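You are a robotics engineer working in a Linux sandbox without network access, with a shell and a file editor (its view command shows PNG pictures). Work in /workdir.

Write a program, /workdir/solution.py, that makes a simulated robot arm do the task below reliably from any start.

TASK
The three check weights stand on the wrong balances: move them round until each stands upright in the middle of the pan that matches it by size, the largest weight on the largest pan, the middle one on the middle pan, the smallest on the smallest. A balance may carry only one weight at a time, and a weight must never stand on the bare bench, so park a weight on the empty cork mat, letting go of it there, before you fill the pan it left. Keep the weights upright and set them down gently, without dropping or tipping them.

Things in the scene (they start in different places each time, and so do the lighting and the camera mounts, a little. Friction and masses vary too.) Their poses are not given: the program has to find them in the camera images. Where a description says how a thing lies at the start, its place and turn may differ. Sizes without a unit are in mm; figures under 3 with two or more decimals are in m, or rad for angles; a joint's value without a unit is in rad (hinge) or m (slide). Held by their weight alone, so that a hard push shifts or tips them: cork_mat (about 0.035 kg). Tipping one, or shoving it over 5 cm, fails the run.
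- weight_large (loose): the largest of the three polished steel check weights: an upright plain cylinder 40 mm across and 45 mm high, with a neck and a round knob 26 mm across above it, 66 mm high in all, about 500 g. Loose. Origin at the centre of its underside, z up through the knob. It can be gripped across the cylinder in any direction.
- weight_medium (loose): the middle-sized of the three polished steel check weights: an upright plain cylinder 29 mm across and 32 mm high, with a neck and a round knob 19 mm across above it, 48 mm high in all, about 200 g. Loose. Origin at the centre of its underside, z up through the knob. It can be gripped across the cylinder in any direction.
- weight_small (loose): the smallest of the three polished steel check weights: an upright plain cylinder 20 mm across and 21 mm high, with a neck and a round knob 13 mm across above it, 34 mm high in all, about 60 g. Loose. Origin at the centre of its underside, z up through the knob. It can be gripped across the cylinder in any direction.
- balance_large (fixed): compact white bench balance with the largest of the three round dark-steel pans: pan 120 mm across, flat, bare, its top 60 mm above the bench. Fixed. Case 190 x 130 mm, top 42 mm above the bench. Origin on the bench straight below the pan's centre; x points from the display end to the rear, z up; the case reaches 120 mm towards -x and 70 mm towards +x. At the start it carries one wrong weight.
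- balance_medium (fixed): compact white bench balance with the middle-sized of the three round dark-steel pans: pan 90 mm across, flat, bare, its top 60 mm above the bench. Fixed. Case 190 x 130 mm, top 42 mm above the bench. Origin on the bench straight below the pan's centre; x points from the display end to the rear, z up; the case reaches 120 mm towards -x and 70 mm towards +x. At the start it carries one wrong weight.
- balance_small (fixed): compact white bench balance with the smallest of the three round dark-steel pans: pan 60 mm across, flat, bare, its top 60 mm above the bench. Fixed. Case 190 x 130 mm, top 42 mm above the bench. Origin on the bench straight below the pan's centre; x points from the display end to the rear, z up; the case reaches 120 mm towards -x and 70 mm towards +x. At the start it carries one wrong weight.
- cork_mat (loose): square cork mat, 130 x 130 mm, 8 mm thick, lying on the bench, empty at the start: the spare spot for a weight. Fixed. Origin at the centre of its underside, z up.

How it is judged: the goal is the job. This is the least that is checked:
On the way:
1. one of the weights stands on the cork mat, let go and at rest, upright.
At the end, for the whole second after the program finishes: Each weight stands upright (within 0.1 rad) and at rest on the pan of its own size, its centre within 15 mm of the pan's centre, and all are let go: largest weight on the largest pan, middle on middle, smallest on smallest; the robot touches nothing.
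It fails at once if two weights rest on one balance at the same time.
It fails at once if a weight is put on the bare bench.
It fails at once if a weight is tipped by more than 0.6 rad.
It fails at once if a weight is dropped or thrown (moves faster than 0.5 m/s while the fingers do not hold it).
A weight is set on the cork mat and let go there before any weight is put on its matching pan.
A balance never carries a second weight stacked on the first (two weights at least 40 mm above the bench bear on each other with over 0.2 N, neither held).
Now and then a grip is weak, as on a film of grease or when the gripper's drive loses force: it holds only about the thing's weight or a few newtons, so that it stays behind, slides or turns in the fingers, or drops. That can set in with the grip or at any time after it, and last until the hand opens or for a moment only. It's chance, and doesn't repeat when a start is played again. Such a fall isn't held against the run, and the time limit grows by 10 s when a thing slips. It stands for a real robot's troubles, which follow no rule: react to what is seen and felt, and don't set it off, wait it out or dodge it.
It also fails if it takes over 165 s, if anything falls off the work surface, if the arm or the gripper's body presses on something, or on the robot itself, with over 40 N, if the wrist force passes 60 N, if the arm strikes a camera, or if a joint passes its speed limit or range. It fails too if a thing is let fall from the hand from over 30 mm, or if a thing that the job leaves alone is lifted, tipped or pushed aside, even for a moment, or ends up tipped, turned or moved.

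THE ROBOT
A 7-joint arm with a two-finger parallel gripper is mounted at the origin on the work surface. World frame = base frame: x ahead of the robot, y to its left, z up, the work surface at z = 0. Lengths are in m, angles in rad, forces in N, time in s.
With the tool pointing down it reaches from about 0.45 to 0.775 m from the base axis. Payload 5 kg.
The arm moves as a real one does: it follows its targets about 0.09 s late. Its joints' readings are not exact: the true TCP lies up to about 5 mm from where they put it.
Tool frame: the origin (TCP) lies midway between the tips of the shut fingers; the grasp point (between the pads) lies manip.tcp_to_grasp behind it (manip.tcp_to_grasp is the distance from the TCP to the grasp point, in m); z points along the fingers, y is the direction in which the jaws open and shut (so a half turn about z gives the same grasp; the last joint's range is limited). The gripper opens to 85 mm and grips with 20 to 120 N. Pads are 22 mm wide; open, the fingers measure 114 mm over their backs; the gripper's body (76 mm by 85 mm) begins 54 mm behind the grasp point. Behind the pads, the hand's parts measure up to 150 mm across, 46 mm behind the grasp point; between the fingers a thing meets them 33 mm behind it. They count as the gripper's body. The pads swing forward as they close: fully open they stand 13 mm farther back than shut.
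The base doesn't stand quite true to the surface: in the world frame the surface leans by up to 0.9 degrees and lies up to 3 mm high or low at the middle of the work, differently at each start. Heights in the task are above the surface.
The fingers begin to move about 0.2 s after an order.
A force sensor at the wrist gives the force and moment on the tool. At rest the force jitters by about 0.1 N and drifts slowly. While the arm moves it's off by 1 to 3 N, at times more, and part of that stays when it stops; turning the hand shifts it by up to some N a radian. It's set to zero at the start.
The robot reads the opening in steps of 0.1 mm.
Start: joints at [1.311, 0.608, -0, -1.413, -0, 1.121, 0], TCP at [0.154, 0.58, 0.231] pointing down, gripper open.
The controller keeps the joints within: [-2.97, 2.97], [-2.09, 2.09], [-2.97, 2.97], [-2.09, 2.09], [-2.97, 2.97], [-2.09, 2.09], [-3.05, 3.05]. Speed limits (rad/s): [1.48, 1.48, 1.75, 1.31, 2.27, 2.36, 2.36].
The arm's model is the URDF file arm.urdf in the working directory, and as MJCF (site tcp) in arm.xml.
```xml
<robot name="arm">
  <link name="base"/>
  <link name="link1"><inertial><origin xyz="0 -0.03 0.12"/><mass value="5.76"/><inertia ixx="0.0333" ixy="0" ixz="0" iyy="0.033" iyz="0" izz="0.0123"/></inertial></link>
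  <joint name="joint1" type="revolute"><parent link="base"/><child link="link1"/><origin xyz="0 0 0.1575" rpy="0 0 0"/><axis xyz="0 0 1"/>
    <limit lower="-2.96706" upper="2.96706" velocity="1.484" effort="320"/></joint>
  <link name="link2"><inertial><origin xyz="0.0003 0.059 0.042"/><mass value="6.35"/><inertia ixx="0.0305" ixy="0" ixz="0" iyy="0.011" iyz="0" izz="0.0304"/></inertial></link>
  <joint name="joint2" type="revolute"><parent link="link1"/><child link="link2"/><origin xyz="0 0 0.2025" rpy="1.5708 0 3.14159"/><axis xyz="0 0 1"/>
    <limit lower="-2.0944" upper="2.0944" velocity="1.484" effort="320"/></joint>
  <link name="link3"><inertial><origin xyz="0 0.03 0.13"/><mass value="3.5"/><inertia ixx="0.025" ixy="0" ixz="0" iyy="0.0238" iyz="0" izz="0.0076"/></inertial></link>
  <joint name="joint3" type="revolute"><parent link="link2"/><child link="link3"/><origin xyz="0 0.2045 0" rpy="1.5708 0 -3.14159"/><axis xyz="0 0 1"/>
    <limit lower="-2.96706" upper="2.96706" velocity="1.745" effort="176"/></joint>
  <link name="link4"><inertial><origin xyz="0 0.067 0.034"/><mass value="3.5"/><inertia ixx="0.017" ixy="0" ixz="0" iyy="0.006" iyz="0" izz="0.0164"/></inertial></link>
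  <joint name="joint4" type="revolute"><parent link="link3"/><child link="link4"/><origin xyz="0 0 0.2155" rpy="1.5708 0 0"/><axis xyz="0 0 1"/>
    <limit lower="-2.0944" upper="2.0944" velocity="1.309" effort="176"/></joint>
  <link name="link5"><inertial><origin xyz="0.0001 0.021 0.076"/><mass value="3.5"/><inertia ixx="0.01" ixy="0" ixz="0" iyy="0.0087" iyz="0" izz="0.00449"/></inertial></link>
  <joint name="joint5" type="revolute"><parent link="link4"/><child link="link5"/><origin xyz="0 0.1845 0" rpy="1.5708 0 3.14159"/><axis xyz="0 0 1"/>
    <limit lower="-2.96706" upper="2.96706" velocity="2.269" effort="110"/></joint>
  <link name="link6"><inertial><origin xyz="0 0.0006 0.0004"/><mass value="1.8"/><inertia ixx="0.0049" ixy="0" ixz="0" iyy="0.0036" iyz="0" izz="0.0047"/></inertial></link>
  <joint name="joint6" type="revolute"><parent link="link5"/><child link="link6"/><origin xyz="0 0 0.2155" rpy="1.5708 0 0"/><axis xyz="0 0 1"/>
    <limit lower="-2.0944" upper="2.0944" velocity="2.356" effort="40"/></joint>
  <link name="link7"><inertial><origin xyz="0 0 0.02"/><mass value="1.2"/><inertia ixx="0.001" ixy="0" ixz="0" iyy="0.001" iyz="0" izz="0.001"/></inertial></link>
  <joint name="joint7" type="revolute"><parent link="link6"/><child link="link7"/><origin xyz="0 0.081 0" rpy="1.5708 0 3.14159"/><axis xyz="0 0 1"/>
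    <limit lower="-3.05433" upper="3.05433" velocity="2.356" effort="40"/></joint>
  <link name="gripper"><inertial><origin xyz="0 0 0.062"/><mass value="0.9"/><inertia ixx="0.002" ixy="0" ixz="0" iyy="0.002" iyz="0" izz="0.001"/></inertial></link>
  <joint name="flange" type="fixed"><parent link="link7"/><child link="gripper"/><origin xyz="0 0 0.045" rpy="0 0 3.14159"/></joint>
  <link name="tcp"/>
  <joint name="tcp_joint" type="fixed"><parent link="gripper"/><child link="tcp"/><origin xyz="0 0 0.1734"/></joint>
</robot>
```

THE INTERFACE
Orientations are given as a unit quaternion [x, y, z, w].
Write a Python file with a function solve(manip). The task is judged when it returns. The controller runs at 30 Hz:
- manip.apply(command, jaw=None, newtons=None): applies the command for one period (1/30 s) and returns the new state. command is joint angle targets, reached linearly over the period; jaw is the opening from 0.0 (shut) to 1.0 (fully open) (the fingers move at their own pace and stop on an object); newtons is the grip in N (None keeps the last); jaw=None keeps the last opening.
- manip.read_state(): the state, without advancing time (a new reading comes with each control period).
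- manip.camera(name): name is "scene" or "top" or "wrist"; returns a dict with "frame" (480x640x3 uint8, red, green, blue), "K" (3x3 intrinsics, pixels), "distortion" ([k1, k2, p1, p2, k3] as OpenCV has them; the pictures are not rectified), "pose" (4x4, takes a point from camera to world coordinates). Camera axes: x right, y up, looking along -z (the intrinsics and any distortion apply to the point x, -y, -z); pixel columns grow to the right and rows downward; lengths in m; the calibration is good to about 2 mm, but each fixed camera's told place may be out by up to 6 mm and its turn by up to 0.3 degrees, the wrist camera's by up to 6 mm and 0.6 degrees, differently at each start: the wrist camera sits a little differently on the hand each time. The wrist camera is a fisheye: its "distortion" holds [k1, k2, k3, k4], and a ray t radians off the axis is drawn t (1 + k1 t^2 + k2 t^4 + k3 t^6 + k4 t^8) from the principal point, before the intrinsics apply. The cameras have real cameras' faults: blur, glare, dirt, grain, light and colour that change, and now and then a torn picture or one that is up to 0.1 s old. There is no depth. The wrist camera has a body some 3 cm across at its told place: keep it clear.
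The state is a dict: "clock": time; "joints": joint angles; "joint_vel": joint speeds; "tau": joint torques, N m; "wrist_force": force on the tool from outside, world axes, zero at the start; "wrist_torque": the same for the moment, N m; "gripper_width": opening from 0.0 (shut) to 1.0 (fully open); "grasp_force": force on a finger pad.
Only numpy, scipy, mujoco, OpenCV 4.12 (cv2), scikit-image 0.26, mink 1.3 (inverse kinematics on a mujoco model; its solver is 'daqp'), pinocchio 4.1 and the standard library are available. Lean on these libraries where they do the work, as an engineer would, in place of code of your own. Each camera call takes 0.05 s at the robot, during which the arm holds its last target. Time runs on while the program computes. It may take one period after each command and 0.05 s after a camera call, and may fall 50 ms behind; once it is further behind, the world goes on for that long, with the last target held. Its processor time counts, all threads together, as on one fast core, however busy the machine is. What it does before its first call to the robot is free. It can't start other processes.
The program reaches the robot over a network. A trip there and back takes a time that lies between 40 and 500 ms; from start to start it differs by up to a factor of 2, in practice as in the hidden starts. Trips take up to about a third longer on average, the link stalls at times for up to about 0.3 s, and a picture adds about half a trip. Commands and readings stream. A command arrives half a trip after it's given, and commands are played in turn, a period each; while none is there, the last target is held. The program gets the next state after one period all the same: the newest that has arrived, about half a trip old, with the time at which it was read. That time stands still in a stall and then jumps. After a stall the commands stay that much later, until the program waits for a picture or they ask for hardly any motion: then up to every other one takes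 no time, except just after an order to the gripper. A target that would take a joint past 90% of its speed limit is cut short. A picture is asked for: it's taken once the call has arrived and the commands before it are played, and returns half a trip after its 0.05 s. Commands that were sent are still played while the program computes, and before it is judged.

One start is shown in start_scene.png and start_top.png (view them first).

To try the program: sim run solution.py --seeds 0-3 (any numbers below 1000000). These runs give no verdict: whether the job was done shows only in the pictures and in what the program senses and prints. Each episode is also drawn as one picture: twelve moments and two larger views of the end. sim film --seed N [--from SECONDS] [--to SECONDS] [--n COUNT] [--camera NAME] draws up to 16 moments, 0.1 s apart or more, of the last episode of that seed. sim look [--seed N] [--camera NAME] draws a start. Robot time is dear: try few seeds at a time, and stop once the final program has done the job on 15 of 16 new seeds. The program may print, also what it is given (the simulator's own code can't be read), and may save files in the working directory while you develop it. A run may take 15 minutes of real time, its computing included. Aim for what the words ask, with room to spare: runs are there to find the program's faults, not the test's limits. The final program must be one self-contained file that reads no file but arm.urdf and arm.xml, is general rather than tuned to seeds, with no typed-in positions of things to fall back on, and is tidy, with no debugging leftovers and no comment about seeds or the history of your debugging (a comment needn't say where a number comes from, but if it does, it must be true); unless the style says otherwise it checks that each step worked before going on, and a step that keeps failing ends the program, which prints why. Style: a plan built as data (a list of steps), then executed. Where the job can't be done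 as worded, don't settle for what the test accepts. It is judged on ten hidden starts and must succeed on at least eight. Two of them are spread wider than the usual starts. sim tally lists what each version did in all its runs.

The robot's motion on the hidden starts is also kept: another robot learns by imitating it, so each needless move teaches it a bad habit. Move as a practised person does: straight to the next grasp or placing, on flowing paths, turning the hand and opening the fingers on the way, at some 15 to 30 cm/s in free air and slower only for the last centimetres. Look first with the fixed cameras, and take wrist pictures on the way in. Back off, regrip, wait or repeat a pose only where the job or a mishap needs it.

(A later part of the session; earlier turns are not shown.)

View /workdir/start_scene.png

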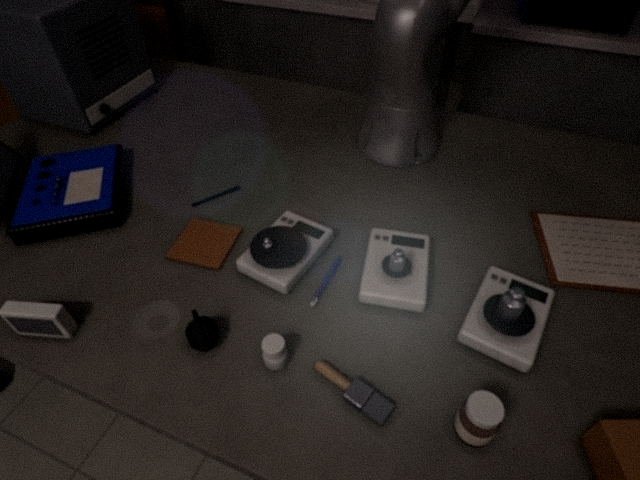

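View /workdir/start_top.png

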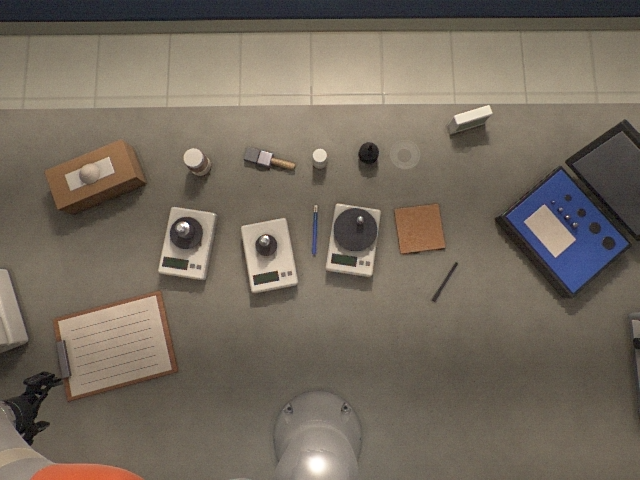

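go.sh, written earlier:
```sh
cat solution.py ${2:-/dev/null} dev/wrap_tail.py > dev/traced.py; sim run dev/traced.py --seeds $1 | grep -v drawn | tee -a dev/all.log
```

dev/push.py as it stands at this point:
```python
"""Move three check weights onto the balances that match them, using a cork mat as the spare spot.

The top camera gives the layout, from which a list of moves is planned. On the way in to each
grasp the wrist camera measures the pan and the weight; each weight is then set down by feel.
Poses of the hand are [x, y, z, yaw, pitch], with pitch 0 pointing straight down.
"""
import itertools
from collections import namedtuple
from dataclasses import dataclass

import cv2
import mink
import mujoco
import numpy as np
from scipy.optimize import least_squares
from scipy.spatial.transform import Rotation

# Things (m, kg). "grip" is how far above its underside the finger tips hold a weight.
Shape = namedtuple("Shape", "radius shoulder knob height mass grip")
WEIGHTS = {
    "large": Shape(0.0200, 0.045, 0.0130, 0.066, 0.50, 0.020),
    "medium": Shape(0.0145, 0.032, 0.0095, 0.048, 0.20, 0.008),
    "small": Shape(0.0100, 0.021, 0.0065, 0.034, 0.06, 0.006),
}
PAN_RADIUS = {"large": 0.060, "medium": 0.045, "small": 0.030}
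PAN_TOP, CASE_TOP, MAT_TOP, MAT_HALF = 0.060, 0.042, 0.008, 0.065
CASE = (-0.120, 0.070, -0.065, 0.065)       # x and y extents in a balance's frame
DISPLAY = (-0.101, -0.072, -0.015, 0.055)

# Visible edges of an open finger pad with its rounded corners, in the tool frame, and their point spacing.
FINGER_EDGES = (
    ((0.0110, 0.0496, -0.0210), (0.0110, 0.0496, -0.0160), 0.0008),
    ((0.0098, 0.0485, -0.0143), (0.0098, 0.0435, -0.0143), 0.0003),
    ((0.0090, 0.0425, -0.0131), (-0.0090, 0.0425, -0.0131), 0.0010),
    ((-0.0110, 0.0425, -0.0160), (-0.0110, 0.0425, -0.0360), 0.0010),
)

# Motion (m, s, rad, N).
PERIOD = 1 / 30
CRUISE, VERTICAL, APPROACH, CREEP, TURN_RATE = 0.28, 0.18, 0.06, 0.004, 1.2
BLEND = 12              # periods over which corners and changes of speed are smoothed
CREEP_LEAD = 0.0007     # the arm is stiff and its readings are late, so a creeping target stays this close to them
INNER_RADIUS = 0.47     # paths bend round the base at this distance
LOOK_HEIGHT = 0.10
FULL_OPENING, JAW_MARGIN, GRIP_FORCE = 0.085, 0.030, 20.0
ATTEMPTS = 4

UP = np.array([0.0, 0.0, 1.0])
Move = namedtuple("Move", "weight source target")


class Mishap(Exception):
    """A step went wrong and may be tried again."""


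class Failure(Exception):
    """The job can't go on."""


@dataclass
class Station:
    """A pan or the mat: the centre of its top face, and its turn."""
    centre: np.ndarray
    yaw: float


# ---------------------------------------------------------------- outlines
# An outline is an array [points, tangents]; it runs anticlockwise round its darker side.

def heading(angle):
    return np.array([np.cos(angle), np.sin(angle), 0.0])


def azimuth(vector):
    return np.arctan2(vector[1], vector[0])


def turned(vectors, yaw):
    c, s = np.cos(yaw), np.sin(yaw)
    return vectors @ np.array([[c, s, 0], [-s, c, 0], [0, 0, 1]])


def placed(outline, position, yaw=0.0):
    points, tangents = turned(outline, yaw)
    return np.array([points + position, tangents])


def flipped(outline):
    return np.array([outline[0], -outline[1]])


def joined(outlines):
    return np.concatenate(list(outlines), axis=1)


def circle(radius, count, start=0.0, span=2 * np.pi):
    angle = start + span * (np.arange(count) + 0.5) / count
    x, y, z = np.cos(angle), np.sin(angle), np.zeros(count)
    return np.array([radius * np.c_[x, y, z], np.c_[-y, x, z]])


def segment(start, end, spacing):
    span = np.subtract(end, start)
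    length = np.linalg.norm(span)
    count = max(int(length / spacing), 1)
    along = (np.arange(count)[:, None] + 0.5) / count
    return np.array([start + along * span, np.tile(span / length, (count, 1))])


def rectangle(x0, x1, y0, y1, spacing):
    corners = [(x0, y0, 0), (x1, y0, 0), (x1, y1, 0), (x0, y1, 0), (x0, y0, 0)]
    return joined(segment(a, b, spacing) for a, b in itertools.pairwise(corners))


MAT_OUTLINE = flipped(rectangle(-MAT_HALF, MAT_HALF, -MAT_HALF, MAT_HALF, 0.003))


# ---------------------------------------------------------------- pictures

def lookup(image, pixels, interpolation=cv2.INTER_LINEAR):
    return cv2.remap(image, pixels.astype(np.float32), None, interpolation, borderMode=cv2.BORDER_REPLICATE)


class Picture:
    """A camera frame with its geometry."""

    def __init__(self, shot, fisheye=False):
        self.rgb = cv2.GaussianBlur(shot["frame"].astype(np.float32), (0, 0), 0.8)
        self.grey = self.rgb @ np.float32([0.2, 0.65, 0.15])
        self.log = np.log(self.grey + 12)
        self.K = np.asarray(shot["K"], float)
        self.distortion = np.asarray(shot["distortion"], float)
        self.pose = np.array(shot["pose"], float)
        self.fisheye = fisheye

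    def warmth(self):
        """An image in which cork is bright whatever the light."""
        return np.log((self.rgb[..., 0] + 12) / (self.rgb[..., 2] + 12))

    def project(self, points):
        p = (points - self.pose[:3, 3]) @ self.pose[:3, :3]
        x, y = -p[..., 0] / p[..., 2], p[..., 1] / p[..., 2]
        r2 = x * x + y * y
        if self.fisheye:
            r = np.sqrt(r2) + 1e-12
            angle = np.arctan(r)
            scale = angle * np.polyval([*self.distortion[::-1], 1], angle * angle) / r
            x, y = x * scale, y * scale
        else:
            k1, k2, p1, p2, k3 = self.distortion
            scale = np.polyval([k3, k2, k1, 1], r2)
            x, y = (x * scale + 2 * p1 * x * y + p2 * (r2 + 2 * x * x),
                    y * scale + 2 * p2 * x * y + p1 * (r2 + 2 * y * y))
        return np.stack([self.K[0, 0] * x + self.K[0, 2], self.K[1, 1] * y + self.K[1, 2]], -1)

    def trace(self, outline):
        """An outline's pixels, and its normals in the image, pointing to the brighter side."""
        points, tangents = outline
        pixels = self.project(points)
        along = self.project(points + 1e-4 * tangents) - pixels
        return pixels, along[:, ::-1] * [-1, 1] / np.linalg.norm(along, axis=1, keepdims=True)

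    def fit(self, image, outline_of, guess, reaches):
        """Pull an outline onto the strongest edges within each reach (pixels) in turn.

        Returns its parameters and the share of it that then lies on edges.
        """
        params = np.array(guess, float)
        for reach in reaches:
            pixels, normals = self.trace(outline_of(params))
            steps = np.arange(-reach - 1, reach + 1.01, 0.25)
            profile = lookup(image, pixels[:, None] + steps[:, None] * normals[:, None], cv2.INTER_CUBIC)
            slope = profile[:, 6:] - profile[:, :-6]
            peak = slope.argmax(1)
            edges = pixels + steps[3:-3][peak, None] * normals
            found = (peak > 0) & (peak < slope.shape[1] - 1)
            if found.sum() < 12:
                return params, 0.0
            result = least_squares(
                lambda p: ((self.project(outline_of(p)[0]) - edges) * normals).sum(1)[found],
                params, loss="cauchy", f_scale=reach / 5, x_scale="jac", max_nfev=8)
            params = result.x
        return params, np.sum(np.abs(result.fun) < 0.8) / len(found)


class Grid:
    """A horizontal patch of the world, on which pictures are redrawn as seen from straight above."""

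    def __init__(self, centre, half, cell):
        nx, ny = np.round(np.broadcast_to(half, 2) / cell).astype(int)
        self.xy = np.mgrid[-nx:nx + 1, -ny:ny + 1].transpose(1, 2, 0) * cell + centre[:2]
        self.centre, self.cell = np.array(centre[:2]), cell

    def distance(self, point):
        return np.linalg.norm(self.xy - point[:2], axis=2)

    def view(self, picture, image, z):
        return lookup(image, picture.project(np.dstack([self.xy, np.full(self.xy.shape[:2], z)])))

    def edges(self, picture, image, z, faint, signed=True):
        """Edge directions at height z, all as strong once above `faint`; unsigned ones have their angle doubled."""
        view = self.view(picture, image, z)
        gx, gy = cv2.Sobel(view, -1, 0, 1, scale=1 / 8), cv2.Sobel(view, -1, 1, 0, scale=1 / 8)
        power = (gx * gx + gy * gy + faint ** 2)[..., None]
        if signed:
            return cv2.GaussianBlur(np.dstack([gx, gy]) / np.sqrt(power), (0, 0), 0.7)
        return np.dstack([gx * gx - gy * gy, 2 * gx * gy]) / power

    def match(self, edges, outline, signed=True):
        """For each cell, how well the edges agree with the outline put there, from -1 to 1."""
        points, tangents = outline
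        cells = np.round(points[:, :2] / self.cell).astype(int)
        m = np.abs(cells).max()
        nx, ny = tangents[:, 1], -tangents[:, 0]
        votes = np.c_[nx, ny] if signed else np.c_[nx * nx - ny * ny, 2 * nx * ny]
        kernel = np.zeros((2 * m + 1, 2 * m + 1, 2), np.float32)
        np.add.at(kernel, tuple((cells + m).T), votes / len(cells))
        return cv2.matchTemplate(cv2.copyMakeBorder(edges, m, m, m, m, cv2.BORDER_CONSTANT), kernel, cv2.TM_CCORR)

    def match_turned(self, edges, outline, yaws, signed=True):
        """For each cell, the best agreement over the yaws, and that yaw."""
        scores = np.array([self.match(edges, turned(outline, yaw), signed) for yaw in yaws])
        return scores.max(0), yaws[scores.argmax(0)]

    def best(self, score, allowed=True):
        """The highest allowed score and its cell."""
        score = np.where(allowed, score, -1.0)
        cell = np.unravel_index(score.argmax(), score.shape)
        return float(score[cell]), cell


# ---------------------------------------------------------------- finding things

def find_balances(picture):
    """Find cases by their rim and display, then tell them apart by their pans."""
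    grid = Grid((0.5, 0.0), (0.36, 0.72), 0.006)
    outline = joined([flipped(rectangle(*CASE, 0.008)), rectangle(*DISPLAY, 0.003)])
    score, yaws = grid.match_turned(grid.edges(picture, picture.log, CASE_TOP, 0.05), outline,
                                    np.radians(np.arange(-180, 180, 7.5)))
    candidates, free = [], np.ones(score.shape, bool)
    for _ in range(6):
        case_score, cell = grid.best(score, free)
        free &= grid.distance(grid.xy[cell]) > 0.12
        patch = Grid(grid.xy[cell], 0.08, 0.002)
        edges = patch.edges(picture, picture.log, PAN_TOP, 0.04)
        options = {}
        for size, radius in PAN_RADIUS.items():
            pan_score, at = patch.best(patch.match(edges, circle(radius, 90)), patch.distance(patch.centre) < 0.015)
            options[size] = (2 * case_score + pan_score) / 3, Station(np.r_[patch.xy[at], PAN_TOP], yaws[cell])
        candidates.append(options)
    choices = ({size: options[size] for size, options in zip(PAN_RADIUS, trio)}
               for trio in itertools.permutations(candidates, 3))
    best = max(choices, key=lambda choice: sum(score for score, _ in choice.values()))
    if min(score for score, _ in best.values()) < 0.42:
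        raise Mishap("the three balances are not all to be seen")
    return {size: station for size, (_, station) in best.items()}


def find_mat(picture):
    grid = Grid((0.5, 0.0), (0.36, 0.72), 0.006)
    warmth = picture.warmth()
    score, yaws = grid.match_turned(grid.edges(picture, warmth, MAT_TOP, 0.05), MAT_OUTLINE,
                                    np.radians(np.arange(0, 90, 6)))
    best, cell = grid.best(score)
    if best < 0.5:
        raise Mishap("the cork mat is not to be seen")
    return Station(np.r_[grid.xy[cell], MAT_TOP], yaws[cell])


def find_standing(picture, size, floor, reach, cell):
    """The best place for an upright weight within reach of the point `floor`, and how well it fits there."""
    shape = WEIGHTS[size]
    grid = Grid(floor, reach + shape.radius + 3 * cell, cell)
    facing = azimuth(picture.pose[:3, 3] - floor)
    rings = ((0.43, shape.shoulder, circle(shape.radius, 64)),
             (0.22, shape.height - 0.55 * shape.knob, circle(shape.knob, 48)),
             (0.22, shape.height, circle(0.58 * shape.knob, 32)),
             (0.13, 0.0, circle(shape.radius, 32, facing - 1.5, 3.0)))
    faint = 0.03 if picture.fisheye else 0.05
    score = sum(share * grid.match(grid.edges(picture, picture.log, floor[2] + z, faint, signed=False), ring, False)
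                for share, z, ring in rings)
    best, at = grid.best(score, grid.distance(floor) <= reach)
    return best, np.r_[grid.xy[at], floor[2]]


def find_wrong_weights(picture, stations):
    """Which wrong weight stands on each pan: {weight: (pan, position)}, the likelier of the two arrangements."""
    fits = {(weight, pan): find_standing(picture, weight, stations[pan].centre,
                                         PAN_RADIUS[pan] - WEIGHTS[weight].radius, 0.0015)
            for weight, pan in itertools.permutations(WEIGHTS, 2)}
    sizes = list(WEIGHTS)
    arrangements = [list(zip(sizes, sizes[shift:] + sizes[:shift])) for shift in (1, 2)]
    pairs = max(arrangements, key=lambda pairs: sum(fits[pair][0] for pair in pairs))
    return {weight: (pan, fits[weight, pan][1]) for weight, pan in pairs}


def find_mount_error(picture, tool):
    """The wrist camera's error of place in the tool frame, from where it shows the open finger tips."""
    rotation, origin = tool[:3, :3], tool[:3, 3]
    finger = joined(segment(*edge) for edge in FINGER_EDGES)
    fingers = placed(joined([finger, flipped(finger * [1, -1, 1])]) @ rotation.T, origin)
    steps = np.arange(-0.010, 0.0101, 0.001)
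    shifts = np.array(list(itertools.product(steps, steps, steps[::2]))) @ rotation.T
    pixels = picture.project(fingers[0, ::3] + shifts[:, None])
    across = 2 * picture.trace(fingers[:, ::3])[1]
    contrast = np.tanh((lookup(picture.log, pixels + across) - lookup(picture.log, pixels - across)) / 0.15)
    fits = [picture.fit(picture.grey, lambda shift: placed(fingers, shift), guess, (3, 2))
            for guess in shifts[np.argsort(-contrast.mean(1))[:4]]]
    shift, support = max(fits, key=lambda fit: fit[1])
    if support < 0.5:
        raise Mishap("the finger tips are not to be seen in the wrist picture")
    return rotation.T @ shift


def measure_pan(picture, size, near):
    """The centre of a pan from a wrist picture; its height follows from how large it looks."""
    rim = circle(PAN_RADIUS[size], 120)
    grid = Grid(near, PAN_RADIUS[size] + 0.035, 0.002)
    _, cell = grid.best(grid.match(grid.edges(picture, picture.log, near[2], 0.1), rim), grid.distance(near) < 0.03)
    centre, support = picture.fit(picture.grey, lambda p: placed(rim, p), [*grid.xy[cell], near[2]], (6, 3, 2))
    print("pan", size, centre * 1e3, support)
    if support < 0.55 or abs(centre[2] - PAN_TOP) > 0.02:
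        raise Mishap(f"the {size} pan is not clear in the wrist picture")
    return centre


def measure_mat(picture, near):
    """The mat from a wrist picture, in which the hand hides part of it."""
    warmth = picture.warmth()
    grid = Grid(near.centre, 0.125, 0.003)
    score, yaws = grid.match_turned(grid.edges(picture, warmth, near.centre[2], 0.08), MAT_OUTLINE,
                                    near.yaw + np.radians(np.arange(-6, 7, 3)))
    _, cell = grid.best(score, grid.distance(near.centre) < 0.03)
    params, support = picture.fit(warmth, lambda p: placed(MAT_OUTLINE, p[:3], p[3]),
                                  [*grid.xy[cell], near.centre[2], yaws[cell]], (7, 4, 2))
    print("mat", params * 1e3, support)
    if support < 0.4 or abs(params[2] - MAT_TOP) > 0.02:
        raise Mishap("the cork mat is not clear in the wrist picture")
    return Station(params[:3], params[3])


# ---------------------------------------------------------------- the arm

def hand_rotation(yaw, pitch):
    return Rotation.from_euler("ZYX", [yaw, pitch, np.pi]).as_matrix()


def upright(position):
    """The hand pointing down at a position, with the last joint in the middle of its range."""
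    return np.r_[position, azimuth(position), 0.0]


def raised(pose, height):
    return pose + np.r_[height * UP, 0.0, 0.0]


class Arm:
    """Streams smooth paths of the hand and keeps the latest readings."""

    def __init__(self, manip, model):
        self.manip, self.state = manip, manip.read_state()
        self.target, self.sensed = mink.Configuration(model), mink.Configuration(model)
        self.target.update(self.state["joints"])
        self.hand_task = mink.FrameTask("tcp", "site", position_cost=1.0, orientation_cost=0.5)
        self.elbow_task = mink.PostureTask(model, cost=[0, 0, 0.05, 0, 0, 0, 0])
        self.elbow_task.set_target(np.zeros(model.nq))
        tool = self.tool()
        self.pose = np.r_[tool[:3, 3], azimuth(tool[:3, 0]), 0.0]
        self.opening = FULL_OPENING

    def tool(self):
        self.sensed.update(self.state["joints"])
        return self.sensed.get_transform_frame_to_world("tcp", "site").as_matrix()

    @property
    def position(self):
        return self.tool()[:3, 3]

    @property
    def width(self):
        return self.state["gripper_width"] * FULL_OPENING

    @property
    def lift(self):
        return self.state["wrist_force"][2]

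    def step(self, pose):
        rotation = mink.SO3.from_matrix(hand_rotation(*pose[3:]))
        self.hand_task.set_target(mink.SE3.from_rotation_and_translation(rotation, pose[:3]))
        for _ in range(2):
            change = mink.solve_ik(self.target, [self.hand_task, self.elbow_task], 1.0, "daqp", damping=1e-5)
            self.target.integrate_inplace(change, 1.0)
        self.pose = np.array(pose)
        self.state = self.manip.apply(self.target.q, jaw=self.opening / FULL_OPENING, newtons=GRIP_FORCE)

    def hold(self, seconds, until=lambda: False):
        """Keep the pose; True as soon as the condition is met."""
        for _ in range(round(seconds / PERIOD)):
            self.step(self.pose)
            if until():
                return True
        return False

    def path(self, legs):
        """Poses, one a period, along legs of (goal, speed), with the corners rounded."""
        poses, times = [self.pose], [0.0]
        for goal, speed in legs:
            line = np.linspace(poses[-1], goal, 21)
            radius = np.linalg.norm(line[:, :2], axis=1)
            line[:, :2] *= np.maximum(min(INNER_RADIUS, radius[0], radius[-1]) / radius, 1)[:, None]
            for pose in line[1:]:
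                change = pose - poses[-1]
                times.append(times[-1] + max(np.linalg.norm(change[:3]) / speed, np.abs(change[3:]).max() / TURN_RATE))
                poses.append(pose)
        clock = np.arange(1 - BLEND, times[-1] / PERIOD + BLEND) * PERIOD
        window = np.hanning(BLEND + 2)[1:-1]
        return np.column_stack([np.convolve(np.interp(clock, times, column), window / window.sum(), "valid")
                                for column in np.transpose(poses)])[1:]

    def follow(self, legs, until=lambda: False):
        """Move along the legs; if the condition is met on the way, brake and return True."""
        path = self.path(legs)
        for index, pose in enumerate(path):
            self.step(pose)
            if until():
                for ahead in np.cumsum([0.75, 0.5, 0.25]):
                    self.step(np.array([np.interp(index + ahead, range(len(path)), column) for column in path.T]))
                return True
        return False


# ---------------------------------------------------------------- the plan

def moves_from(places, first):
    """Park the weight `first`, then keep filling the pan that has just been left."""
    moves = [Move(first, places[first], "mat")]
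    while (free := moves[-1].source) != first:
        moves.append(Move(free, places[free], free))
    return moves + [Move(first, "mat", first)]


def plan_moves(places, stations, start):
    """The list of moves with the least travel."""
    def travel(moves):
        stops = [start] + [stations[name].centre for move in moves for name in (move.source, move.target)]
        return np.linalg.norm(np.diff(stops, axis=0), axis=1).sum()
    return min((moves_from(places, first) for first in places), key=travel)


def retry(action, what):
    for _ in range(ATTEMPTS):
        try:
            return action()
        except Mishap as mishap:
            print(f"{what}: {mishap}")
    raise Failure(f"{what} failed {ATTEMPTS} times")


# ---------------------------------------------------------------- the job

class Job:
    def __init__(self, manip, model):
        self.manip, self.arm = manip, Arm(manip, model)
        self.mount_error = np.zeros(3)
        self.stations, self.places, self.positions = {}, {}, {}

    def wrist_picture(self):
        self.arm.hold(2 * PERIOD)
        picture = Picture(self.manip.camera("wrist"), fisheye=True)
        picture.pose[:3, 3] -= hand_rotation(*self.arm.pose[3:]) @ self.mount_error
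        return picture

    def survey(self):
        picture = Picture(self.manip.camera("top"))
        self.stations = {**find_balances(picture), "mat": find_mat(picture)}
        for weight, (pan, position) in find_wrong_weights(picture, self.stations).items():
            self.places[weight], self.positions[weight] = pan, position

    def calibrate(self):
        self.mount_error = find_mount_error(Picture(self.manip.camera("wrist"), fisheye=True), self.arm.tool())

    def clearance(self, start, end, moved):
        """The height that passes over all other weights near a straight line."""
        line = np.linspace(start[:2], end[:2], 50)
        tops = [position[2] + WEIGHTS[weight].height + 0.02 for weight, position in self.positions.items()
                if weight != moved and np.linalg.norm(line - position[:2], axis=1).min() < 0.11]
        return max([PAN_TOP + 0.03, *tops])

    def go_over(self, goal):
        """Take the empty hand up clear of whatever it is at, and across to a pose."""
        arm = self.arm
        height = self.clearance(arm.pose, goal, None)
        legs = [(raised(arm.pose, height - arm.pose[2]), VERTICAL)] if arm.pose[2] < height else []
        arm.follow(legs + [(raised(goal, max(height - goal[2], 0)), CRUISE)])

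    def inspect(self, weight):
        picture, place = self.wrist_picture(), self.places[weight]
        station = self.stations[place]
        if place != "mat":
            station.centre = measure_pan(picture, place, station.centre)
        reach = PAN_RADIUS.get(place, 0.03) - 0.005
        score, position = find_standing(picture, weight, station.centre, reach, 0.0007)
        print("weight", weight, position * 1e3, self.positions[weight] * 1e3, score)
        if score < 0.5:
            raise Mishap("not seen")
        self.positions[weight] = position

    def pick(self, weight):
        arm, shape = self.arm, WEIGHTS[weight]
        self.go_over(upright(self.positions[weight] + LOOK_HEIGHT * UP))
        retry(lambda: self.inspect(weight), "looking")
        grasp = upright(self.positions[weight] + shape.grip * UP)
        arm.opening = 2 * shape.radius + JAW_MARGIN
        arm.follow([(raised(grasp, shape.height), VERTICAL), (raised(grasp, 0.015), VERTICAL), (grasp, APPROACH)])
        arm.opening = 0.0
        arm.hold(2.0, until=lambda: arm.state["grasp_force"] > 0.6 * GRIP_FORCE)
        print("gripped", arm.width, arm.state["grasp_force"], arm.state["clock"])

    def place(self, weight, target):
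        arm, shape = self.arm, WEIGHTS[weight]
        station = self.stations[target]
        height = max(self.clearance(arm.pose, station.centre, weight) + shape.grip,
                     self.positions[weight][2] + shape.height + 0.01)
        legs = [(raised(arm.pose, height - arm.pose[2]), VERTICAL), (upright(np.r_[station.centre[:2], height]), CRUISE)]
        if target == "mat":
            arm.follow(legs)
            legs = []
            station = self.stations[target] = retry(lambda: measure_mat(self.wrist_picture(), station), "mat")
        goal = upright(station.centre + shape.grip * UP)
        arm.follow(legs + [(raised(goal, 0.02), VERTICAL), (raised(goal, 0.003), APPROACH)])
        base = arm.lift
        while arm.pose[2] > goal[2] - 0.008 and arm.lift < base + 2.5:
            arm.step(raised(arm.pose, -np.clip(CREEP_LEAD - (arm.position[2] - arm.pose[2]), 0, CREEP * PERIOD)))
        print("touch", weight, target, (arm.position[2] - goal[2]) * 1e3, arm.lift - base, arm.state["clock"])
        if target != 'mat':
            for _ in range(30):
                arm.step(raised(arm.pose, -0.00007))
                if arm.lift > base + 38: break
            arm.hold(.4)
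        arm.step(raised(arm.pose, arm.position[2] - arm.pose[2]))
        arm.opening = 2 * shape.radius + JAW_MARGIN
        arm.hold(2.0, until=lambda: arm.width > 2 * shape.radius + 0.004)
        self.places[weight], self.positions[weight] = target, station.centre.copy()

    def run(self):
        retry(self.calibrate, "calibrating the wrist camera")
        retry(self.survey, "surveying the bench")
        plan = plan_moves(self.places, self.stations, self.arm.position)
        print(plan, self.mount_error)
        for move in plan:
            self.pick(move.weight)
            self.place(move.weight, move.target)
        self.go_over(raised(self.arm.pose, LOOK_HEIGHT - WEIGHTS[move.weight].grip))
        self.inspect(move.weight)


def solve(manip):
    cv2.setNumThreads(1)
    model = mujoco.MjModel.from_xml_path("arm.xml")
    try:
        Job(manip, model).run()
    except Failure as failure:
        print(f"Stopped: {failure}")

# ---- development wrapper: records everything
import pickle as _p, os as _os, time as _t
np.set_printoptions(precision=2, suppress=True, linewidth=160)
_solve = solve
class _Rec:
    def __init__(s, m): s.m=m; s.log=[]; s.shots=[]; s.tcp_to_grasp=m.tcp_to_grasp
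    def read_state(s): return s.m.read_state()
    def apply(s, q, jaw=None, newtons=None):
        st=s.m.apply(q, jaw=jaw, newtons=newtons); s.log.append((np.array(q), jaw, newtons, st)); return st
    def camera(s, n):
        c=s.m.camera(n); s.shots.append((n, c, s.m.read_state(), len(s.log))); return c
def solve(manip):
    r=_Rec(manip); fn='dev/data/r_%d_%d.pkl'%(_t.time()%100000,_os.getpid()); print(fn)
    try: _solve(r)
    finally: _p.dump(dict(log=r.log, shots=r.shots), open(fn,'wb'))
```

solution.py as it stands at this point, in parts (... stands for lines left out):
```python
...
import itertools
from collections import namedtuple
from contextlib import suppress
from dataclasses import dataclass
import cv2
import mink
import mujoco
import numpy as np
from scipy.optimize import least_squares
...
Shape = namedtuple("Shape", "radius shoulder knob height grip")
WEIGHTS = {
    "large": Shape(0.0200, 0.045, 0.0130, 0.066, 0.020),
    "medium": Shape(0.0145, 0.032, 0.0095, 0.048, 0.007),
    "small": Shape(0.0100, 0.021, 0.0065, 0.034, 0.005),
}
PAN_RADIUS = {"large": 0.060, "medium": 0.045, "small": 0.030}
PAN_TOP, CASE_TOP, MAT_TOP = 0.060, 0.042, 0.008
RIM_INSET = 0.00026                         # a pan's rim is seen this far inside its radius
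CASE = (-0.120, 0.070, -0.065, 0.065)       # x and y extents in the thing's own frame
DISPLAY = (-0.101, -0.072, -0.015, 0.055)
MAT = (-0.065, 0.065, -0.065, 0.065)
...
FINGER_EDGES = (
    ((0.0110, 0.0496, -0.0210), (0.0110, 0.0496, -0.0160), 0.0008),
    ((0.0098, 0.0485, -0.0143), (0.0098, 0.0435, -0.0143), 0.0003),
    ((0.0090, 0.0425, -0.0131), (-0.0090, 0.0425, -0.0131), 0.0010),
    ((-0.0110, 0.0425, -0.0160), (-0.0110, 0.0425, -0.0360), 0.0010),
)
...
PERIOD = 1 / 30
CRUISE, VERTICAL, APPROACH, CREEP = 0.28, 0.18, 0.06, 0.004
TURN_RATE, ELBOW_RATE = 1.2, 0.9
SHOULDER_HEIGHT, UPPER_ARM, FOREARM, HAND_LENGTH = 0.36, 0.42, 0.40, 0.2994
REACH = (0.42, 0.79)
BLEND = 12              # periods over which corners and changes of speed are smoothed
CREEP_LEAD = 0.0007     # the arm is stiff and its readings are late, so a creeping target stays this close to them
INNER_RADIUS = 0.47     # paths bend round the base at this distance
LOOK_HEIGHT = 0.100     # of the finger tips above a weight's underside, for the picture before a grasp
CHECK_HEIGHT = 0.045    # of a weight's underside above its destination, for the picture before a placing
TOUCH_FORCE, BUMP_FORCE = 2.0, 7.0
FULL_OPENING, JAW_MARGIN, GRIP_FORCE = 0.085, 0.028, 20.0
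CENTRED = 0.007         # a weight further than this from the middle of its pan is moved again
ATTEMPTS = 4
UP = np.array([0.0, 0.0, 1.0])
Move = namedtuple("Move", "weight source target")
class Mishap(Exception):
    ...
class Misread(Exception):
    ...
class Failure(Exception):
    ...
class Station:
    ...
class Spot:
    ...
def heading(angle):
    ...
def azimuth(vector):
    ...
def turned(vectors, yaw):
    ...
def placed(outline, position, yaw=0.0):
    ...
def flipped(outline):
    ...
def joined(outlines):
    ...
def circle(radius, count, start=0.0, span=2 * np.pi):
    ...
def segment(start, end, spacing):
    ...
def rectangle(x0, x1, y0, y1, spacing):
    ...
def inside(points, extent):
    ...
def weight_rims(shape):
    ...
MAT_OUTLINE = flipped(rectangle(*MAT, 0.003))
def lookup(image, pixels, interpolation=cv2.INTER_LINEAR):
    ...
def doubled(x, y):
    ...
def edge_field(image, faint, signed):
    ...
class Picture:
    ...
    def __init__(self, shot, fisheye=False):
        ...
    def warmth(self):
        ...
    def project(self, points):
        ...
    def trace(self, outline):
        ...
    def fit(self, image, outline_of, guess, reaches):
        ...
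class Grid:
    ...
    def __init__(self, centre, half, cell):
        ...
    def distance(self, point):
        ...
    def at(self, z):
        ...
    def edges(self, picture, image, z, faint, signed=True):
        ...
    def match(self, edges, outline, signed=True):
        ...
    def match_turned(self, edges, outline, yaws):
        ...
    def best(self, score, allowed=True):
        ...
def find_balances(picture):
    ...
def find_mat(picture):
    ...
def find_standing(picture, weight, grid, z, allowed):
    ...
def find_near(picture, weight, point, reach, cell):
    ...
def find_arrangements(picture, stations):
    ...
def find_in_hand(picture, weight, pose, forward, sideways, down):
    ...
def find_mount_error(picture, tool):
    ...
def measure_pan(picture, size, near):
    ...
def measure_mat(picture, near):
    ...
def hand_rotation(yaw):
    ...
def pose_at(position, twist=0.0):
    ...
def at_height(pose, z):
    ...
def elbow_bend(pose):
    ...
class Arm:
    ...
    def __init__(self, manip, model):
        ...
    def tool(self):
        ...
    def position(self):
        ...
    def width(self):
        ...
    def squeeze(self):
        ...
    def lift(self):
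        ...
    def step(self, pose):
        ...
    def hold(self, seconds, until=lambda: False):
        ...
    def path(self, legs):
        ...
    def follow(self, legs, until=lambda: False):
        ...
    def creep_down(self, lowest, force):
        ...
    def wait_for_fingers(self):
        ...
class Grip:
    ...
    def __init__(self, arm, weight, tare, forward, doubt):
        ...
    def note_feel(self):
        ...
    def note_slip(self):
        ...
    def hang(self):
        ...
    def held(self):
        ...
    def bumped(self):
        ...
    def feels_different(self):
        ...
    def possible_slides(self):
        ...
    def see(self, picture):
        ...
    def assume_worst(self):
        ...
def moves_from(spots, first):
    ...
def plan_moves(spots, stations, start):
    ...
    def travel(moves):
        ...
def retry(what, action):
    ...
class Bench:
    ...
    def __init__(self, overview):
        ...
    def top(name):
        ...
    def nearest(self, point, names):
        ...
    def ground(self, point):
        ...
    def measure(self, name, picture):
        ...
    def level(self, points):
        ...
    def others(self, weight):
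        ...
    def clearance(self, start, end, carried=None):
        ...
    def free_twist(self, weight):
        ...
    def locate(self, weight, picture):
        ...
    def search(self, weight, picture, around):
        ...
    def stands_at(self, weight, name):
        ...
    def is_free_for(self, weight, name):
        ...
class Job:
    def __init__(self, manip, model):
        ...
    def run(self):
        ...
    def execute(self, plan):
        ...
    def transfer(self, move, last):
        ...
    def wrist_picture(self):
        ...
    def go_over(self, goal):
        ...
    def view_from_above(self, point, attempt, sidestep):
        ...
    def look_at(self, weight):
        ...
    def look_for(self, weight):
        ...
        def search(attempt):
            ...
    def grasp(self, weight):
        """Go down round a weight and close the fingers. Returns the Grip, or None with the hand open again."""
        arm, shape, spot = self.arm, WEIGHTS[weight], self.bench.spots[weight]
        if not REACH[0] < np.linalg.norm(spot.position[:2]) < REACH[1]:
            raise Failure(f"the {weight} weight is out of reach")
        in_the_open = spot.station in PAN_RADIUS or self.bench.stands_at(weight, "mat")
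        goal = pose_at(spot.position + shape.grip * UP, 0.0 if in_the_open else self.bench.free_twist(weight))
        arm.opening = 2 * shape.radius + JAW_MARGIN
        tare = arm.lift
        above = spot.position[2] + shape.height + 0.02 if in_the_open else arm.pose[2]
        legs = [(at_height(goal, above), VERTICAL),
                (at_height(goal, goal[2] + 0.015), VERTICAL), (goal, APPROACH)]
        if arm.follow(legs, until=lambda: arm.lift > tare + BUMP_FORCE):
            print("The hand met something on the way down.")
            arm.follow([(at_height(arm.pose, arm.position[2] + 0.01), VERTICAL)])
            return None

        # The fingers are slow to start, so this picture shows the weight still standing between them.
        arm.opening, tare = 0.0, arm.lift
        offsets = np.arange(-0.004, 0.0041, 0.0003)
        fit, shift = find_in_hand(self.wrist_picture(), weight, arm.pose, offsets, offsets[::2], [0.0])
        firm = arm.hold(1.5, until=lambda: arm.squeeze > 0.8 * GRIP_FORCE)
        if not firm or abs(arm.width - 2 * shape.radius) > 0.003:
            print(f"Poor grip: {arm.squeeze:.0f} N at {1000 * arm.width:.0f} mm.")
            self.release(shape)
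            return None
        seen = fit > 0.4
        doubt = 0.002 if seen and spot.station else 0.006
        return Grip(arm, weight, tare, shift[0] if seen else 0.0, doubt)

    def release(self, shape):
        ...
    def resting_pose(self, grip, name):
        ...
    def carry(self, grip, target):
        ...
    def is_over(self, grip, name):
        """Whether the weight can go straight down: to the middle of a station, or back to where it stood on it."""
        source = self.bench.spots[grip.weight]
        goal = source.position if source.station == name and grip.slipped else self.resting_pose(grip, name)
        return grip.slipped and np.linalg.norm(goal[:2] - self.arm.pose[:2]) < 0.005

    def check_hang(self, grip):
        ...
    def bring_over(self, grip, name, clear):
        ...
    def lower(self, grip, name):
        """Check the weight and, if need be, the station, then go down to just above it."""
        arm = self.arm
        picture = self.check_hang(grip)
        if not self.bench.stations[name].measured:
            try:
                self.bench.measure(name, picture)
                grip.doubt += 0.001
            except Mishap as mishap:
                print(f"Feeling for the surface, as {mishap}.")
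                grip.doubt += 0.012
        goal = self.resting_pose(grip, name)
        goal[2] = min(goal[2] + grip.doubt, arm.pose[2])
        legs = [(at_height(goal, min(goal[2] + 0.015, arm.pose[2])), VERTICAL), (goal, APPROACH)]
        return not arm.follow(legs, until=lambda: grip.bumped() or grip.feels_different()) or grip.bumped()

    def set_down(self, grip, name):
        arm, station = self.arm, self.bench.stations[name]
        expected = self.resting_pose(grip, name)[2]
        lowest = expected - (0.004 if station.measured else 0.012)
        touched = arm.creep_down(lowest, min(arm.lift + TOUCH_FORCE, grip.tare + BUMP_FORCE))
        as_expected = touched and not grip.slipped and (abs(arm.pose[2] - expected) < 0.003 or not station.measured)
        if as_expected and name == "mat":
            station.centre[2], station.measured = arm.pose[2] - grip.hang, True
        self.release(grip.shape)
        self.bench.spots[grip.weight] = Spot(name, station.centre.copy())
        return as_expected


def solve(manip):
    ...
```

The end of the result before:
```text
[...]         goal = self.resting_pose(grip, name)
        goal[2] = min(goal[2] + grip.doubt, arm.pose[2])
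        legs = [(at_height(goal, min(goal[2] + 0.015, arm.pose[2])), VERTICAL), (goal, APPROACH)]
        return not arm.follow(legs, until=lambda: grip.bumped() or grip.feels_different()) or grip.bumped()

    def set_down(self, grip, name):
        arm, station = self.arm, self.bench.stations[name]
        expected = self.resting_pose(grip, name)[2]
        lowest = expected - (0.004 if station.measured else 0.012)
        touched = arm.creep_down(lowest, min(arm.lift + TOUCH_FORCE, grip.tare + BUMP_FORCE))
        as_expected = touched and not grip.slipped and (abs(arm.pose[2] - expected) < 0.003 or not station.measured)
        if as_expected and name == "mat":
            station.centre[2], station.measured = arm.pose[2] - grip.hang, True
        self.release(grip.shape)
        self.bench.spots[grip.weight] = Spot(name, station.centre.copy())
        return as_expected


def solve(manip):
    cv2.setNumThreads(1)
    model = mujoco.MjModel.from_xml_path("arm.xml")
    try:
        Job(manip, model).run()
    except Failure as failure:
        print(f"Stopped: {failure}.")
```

```bash
cd /workdir; python3 - <<'E'
s=open('solution.py').read()
def rep(a,b):
    global s
    assert s.count(a)==1,a
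    s=s.replace(a,b)
rep('''        in_the_open = spot.station in PAN_RADIUS or self.bench.stands_at(weight, "mat")
''','''        in_the_open = self.bench.is_free_for(weight, spot.station) and (
            spot.station != "mat" or self.bench.stands_at(weight, "mat"))
''')
rep('''        legs = [(at_height(goal, above), VERTICAL),
                (at_height(goal, goal[2] + 0.015), VERTICAL), (goal, APPROACH)]''','''        legs = [(at_height(goal, above), VERTICAL), (at_height(goal, goal[2] + 0.015), VERTICAL), (goal, APPROACH)]''')
rep("arm.hold(1.5, until","arm.hold(2.0, until")
rep('''        """Whether the weight can go straight down: to the middle of a station, or back to where it stood on it."""
        source = self.bench.spots[grip.weight]
        goal = source.position if source.station == name and grip.slipped else self.resting_pose(grip, name)
''','''        """Whether a slipped weight can go straight down: to the middle of a station, or back to where it stood."""
        source = self.bench.spots[grip.weight]
        goal = source.position if source.station == name else self.resting_pose(grip, name)
''')
rep('''        goal[2] = min(goal[2] + grip.doubt, arm.pose[2])
''','''        goal = at_height(arm.pose if grip.slipped else goal, min(goal[2] + grip.doubt, arm.pose[2]))
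''')
rep('''        self.bench.spots[grip.weight] = Spot(name, station.centre.copy())
''','''        position = arm.pose[:3] + grip.forward * heading(arm.pose[3])
        self.bench.spots[grip.weight] = Spot(name, np.r_[position[:2], station.centre[2]])
''')
open('solution.py','w').write(s)
E
cat > dev/drop.py <<'E'

# ---- development only: opens the fingers once in some carries, to exercise the recovery
import random as _r
_bring = Job.bring_over
_count = [0]
def _bring_drop(self, grip, name, clear):
    _count[0] += 1
    arm = self.arm; step = arm.step
    if _count[0] in DROP_AT and not grip.slipped:
        start = arm.pose[:2].copy(); L = np.linalg.norm(self.bench.stations[name].centre[:2] - start); frac = _r.uniform(-.1, .8); st = {'n': 0}
        def hook(pose):
            if st['n'] == 0 and np.linalg.norm(pose[:2] - start) > max(frac * L, 1e-4): st['n'] = 1; print('  ! opening', grip.weight, 'at %.2f of the way, t=%.1f' % (frac, arm.state['clock']))
            if 0 < st['n'] <= DROP_LEN: arm.opening = 2 * grip.shape.radius + .002; st['n'] += 1
            elif st['n']: arm.opening = 0.; arm.step = step
            step(pose)
        arm.step = hook
    return _bring(self, grip, name, clear)
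Job.bring_over = _bring_drop
DROP_AT = (1, 3, 5, 7); DROP_LEN = 5
E
bash dev/go.sh 17-20 dev/drop.py | grep -v find_in_hand
```

```text
seed 17: ran (11.21 s, 1.48 s of it while the program computed)
  peaks (forces smoothed over 0.04 s; joint_speed as a share of its limit): {'wrist_N': 3.34, 'joint_speed': 0.4}
  printed:
    dev/data/r_19669_11616.pkl
      . locate small large [522.07 374.98  67.73] off [11.9 -0.7]
      ! opening small at -0.07 of the way, t=4.9
    The small weight has left the fingers.
    While looking for the small weight: it is not seen standing upright, and may have fallen over.
    While looking for the small weight: it is not seen standing upright, and may have fallen over.
    While looking for the small weight: it is not seen standing upright, and may have fallen over.
    While looking for the small weight: it is not seen standing upright, and may have fallen over.
    Stopped: looking for the small weight failed 4 times.
seed 18: ran (12.28 s, 1.48 s of it while the program computed)
  peaks (forces smoothed over 0.04 s; joint_speed as a share of its limit): {'wrist_N': 6.34, 'joint_speed': 0.47}
  printed:
    dev/data/r_19669_11617.pkl
      . locate large medium [591.37 374.51  66.  ] off [0.  1.4]
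      ! opening large at 0.01 of the way, t=5.4
    The large weight has left the fingers.
    While looking for the large weight: it is not seen standing upright, and may have fallen over.
    While looking for the large weight: it is not seen standing upright, and may have fallen over.
    While looking for the large weight: it is not seen standing upright, and may have fallen over.
    While looking for the large weight: it is not seen standing upright, and may have fallen over.
    Stopped: looking for the large weight failed 4 times.
seed 19: ran (11.84 s, 1.44 s of it while the program computed)
  peaks (forces smoothed over 0.04 s; joint_speed as a share of its limit): {'wrist_N': 4.81, 'joint_speed': 0.4}
  printed:
    dev/data/r_19669_11618.pkl
      . locate medium small [545.69 362.7   64.44] off [ 2.8 -2.1]
      ! opening medium at 0.04 of the way, t=5.4
    The medium weight has left the fingers.
    While looking for the medium weight: it is not seen standing upright, and may have fallen over.
    While looking for the medium weight: it is not seen standing upright, and may have fallen over.
    While looking for the medium weight: it is not seen standing upright, and may have fallen over.
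    While looking for the medium weight: it is not seen standing upright, and may have fallen over.
    Stopped: looking for the medium weight failed 4 times.
seed 20: ran (12.42 s, 1.46 s of it while the program computed)
  peaks (forces smoothed over 0.04 s; joint_speed as a share of its limit): {'wrist_N': 4.9, 'joint_speed': 0.43}
  printed:
    dev/data/r_19669_11619.pkl
      . locate small large [540.93 356.91  59.51] off [10.5  7.7]
      ! opening small at 0.02 of the way, t=5.4
    The small weight has left the fingers.
    While looking for the small weight: it is not seen standing upright, and may have fallen over.
    While looking for the small weight: it is not seen standing upright, and may have fallen over.
      . search small Spot(station=None, position=array([0.46, 0.33, 0.04]))
    While looking for the small weight: it is not seen standing where it should.
    While looking for the small weight: it is not seen standing upright, and may have fallen over.
    Stopped: looking for the small weight failed 4 times.
4 run
```

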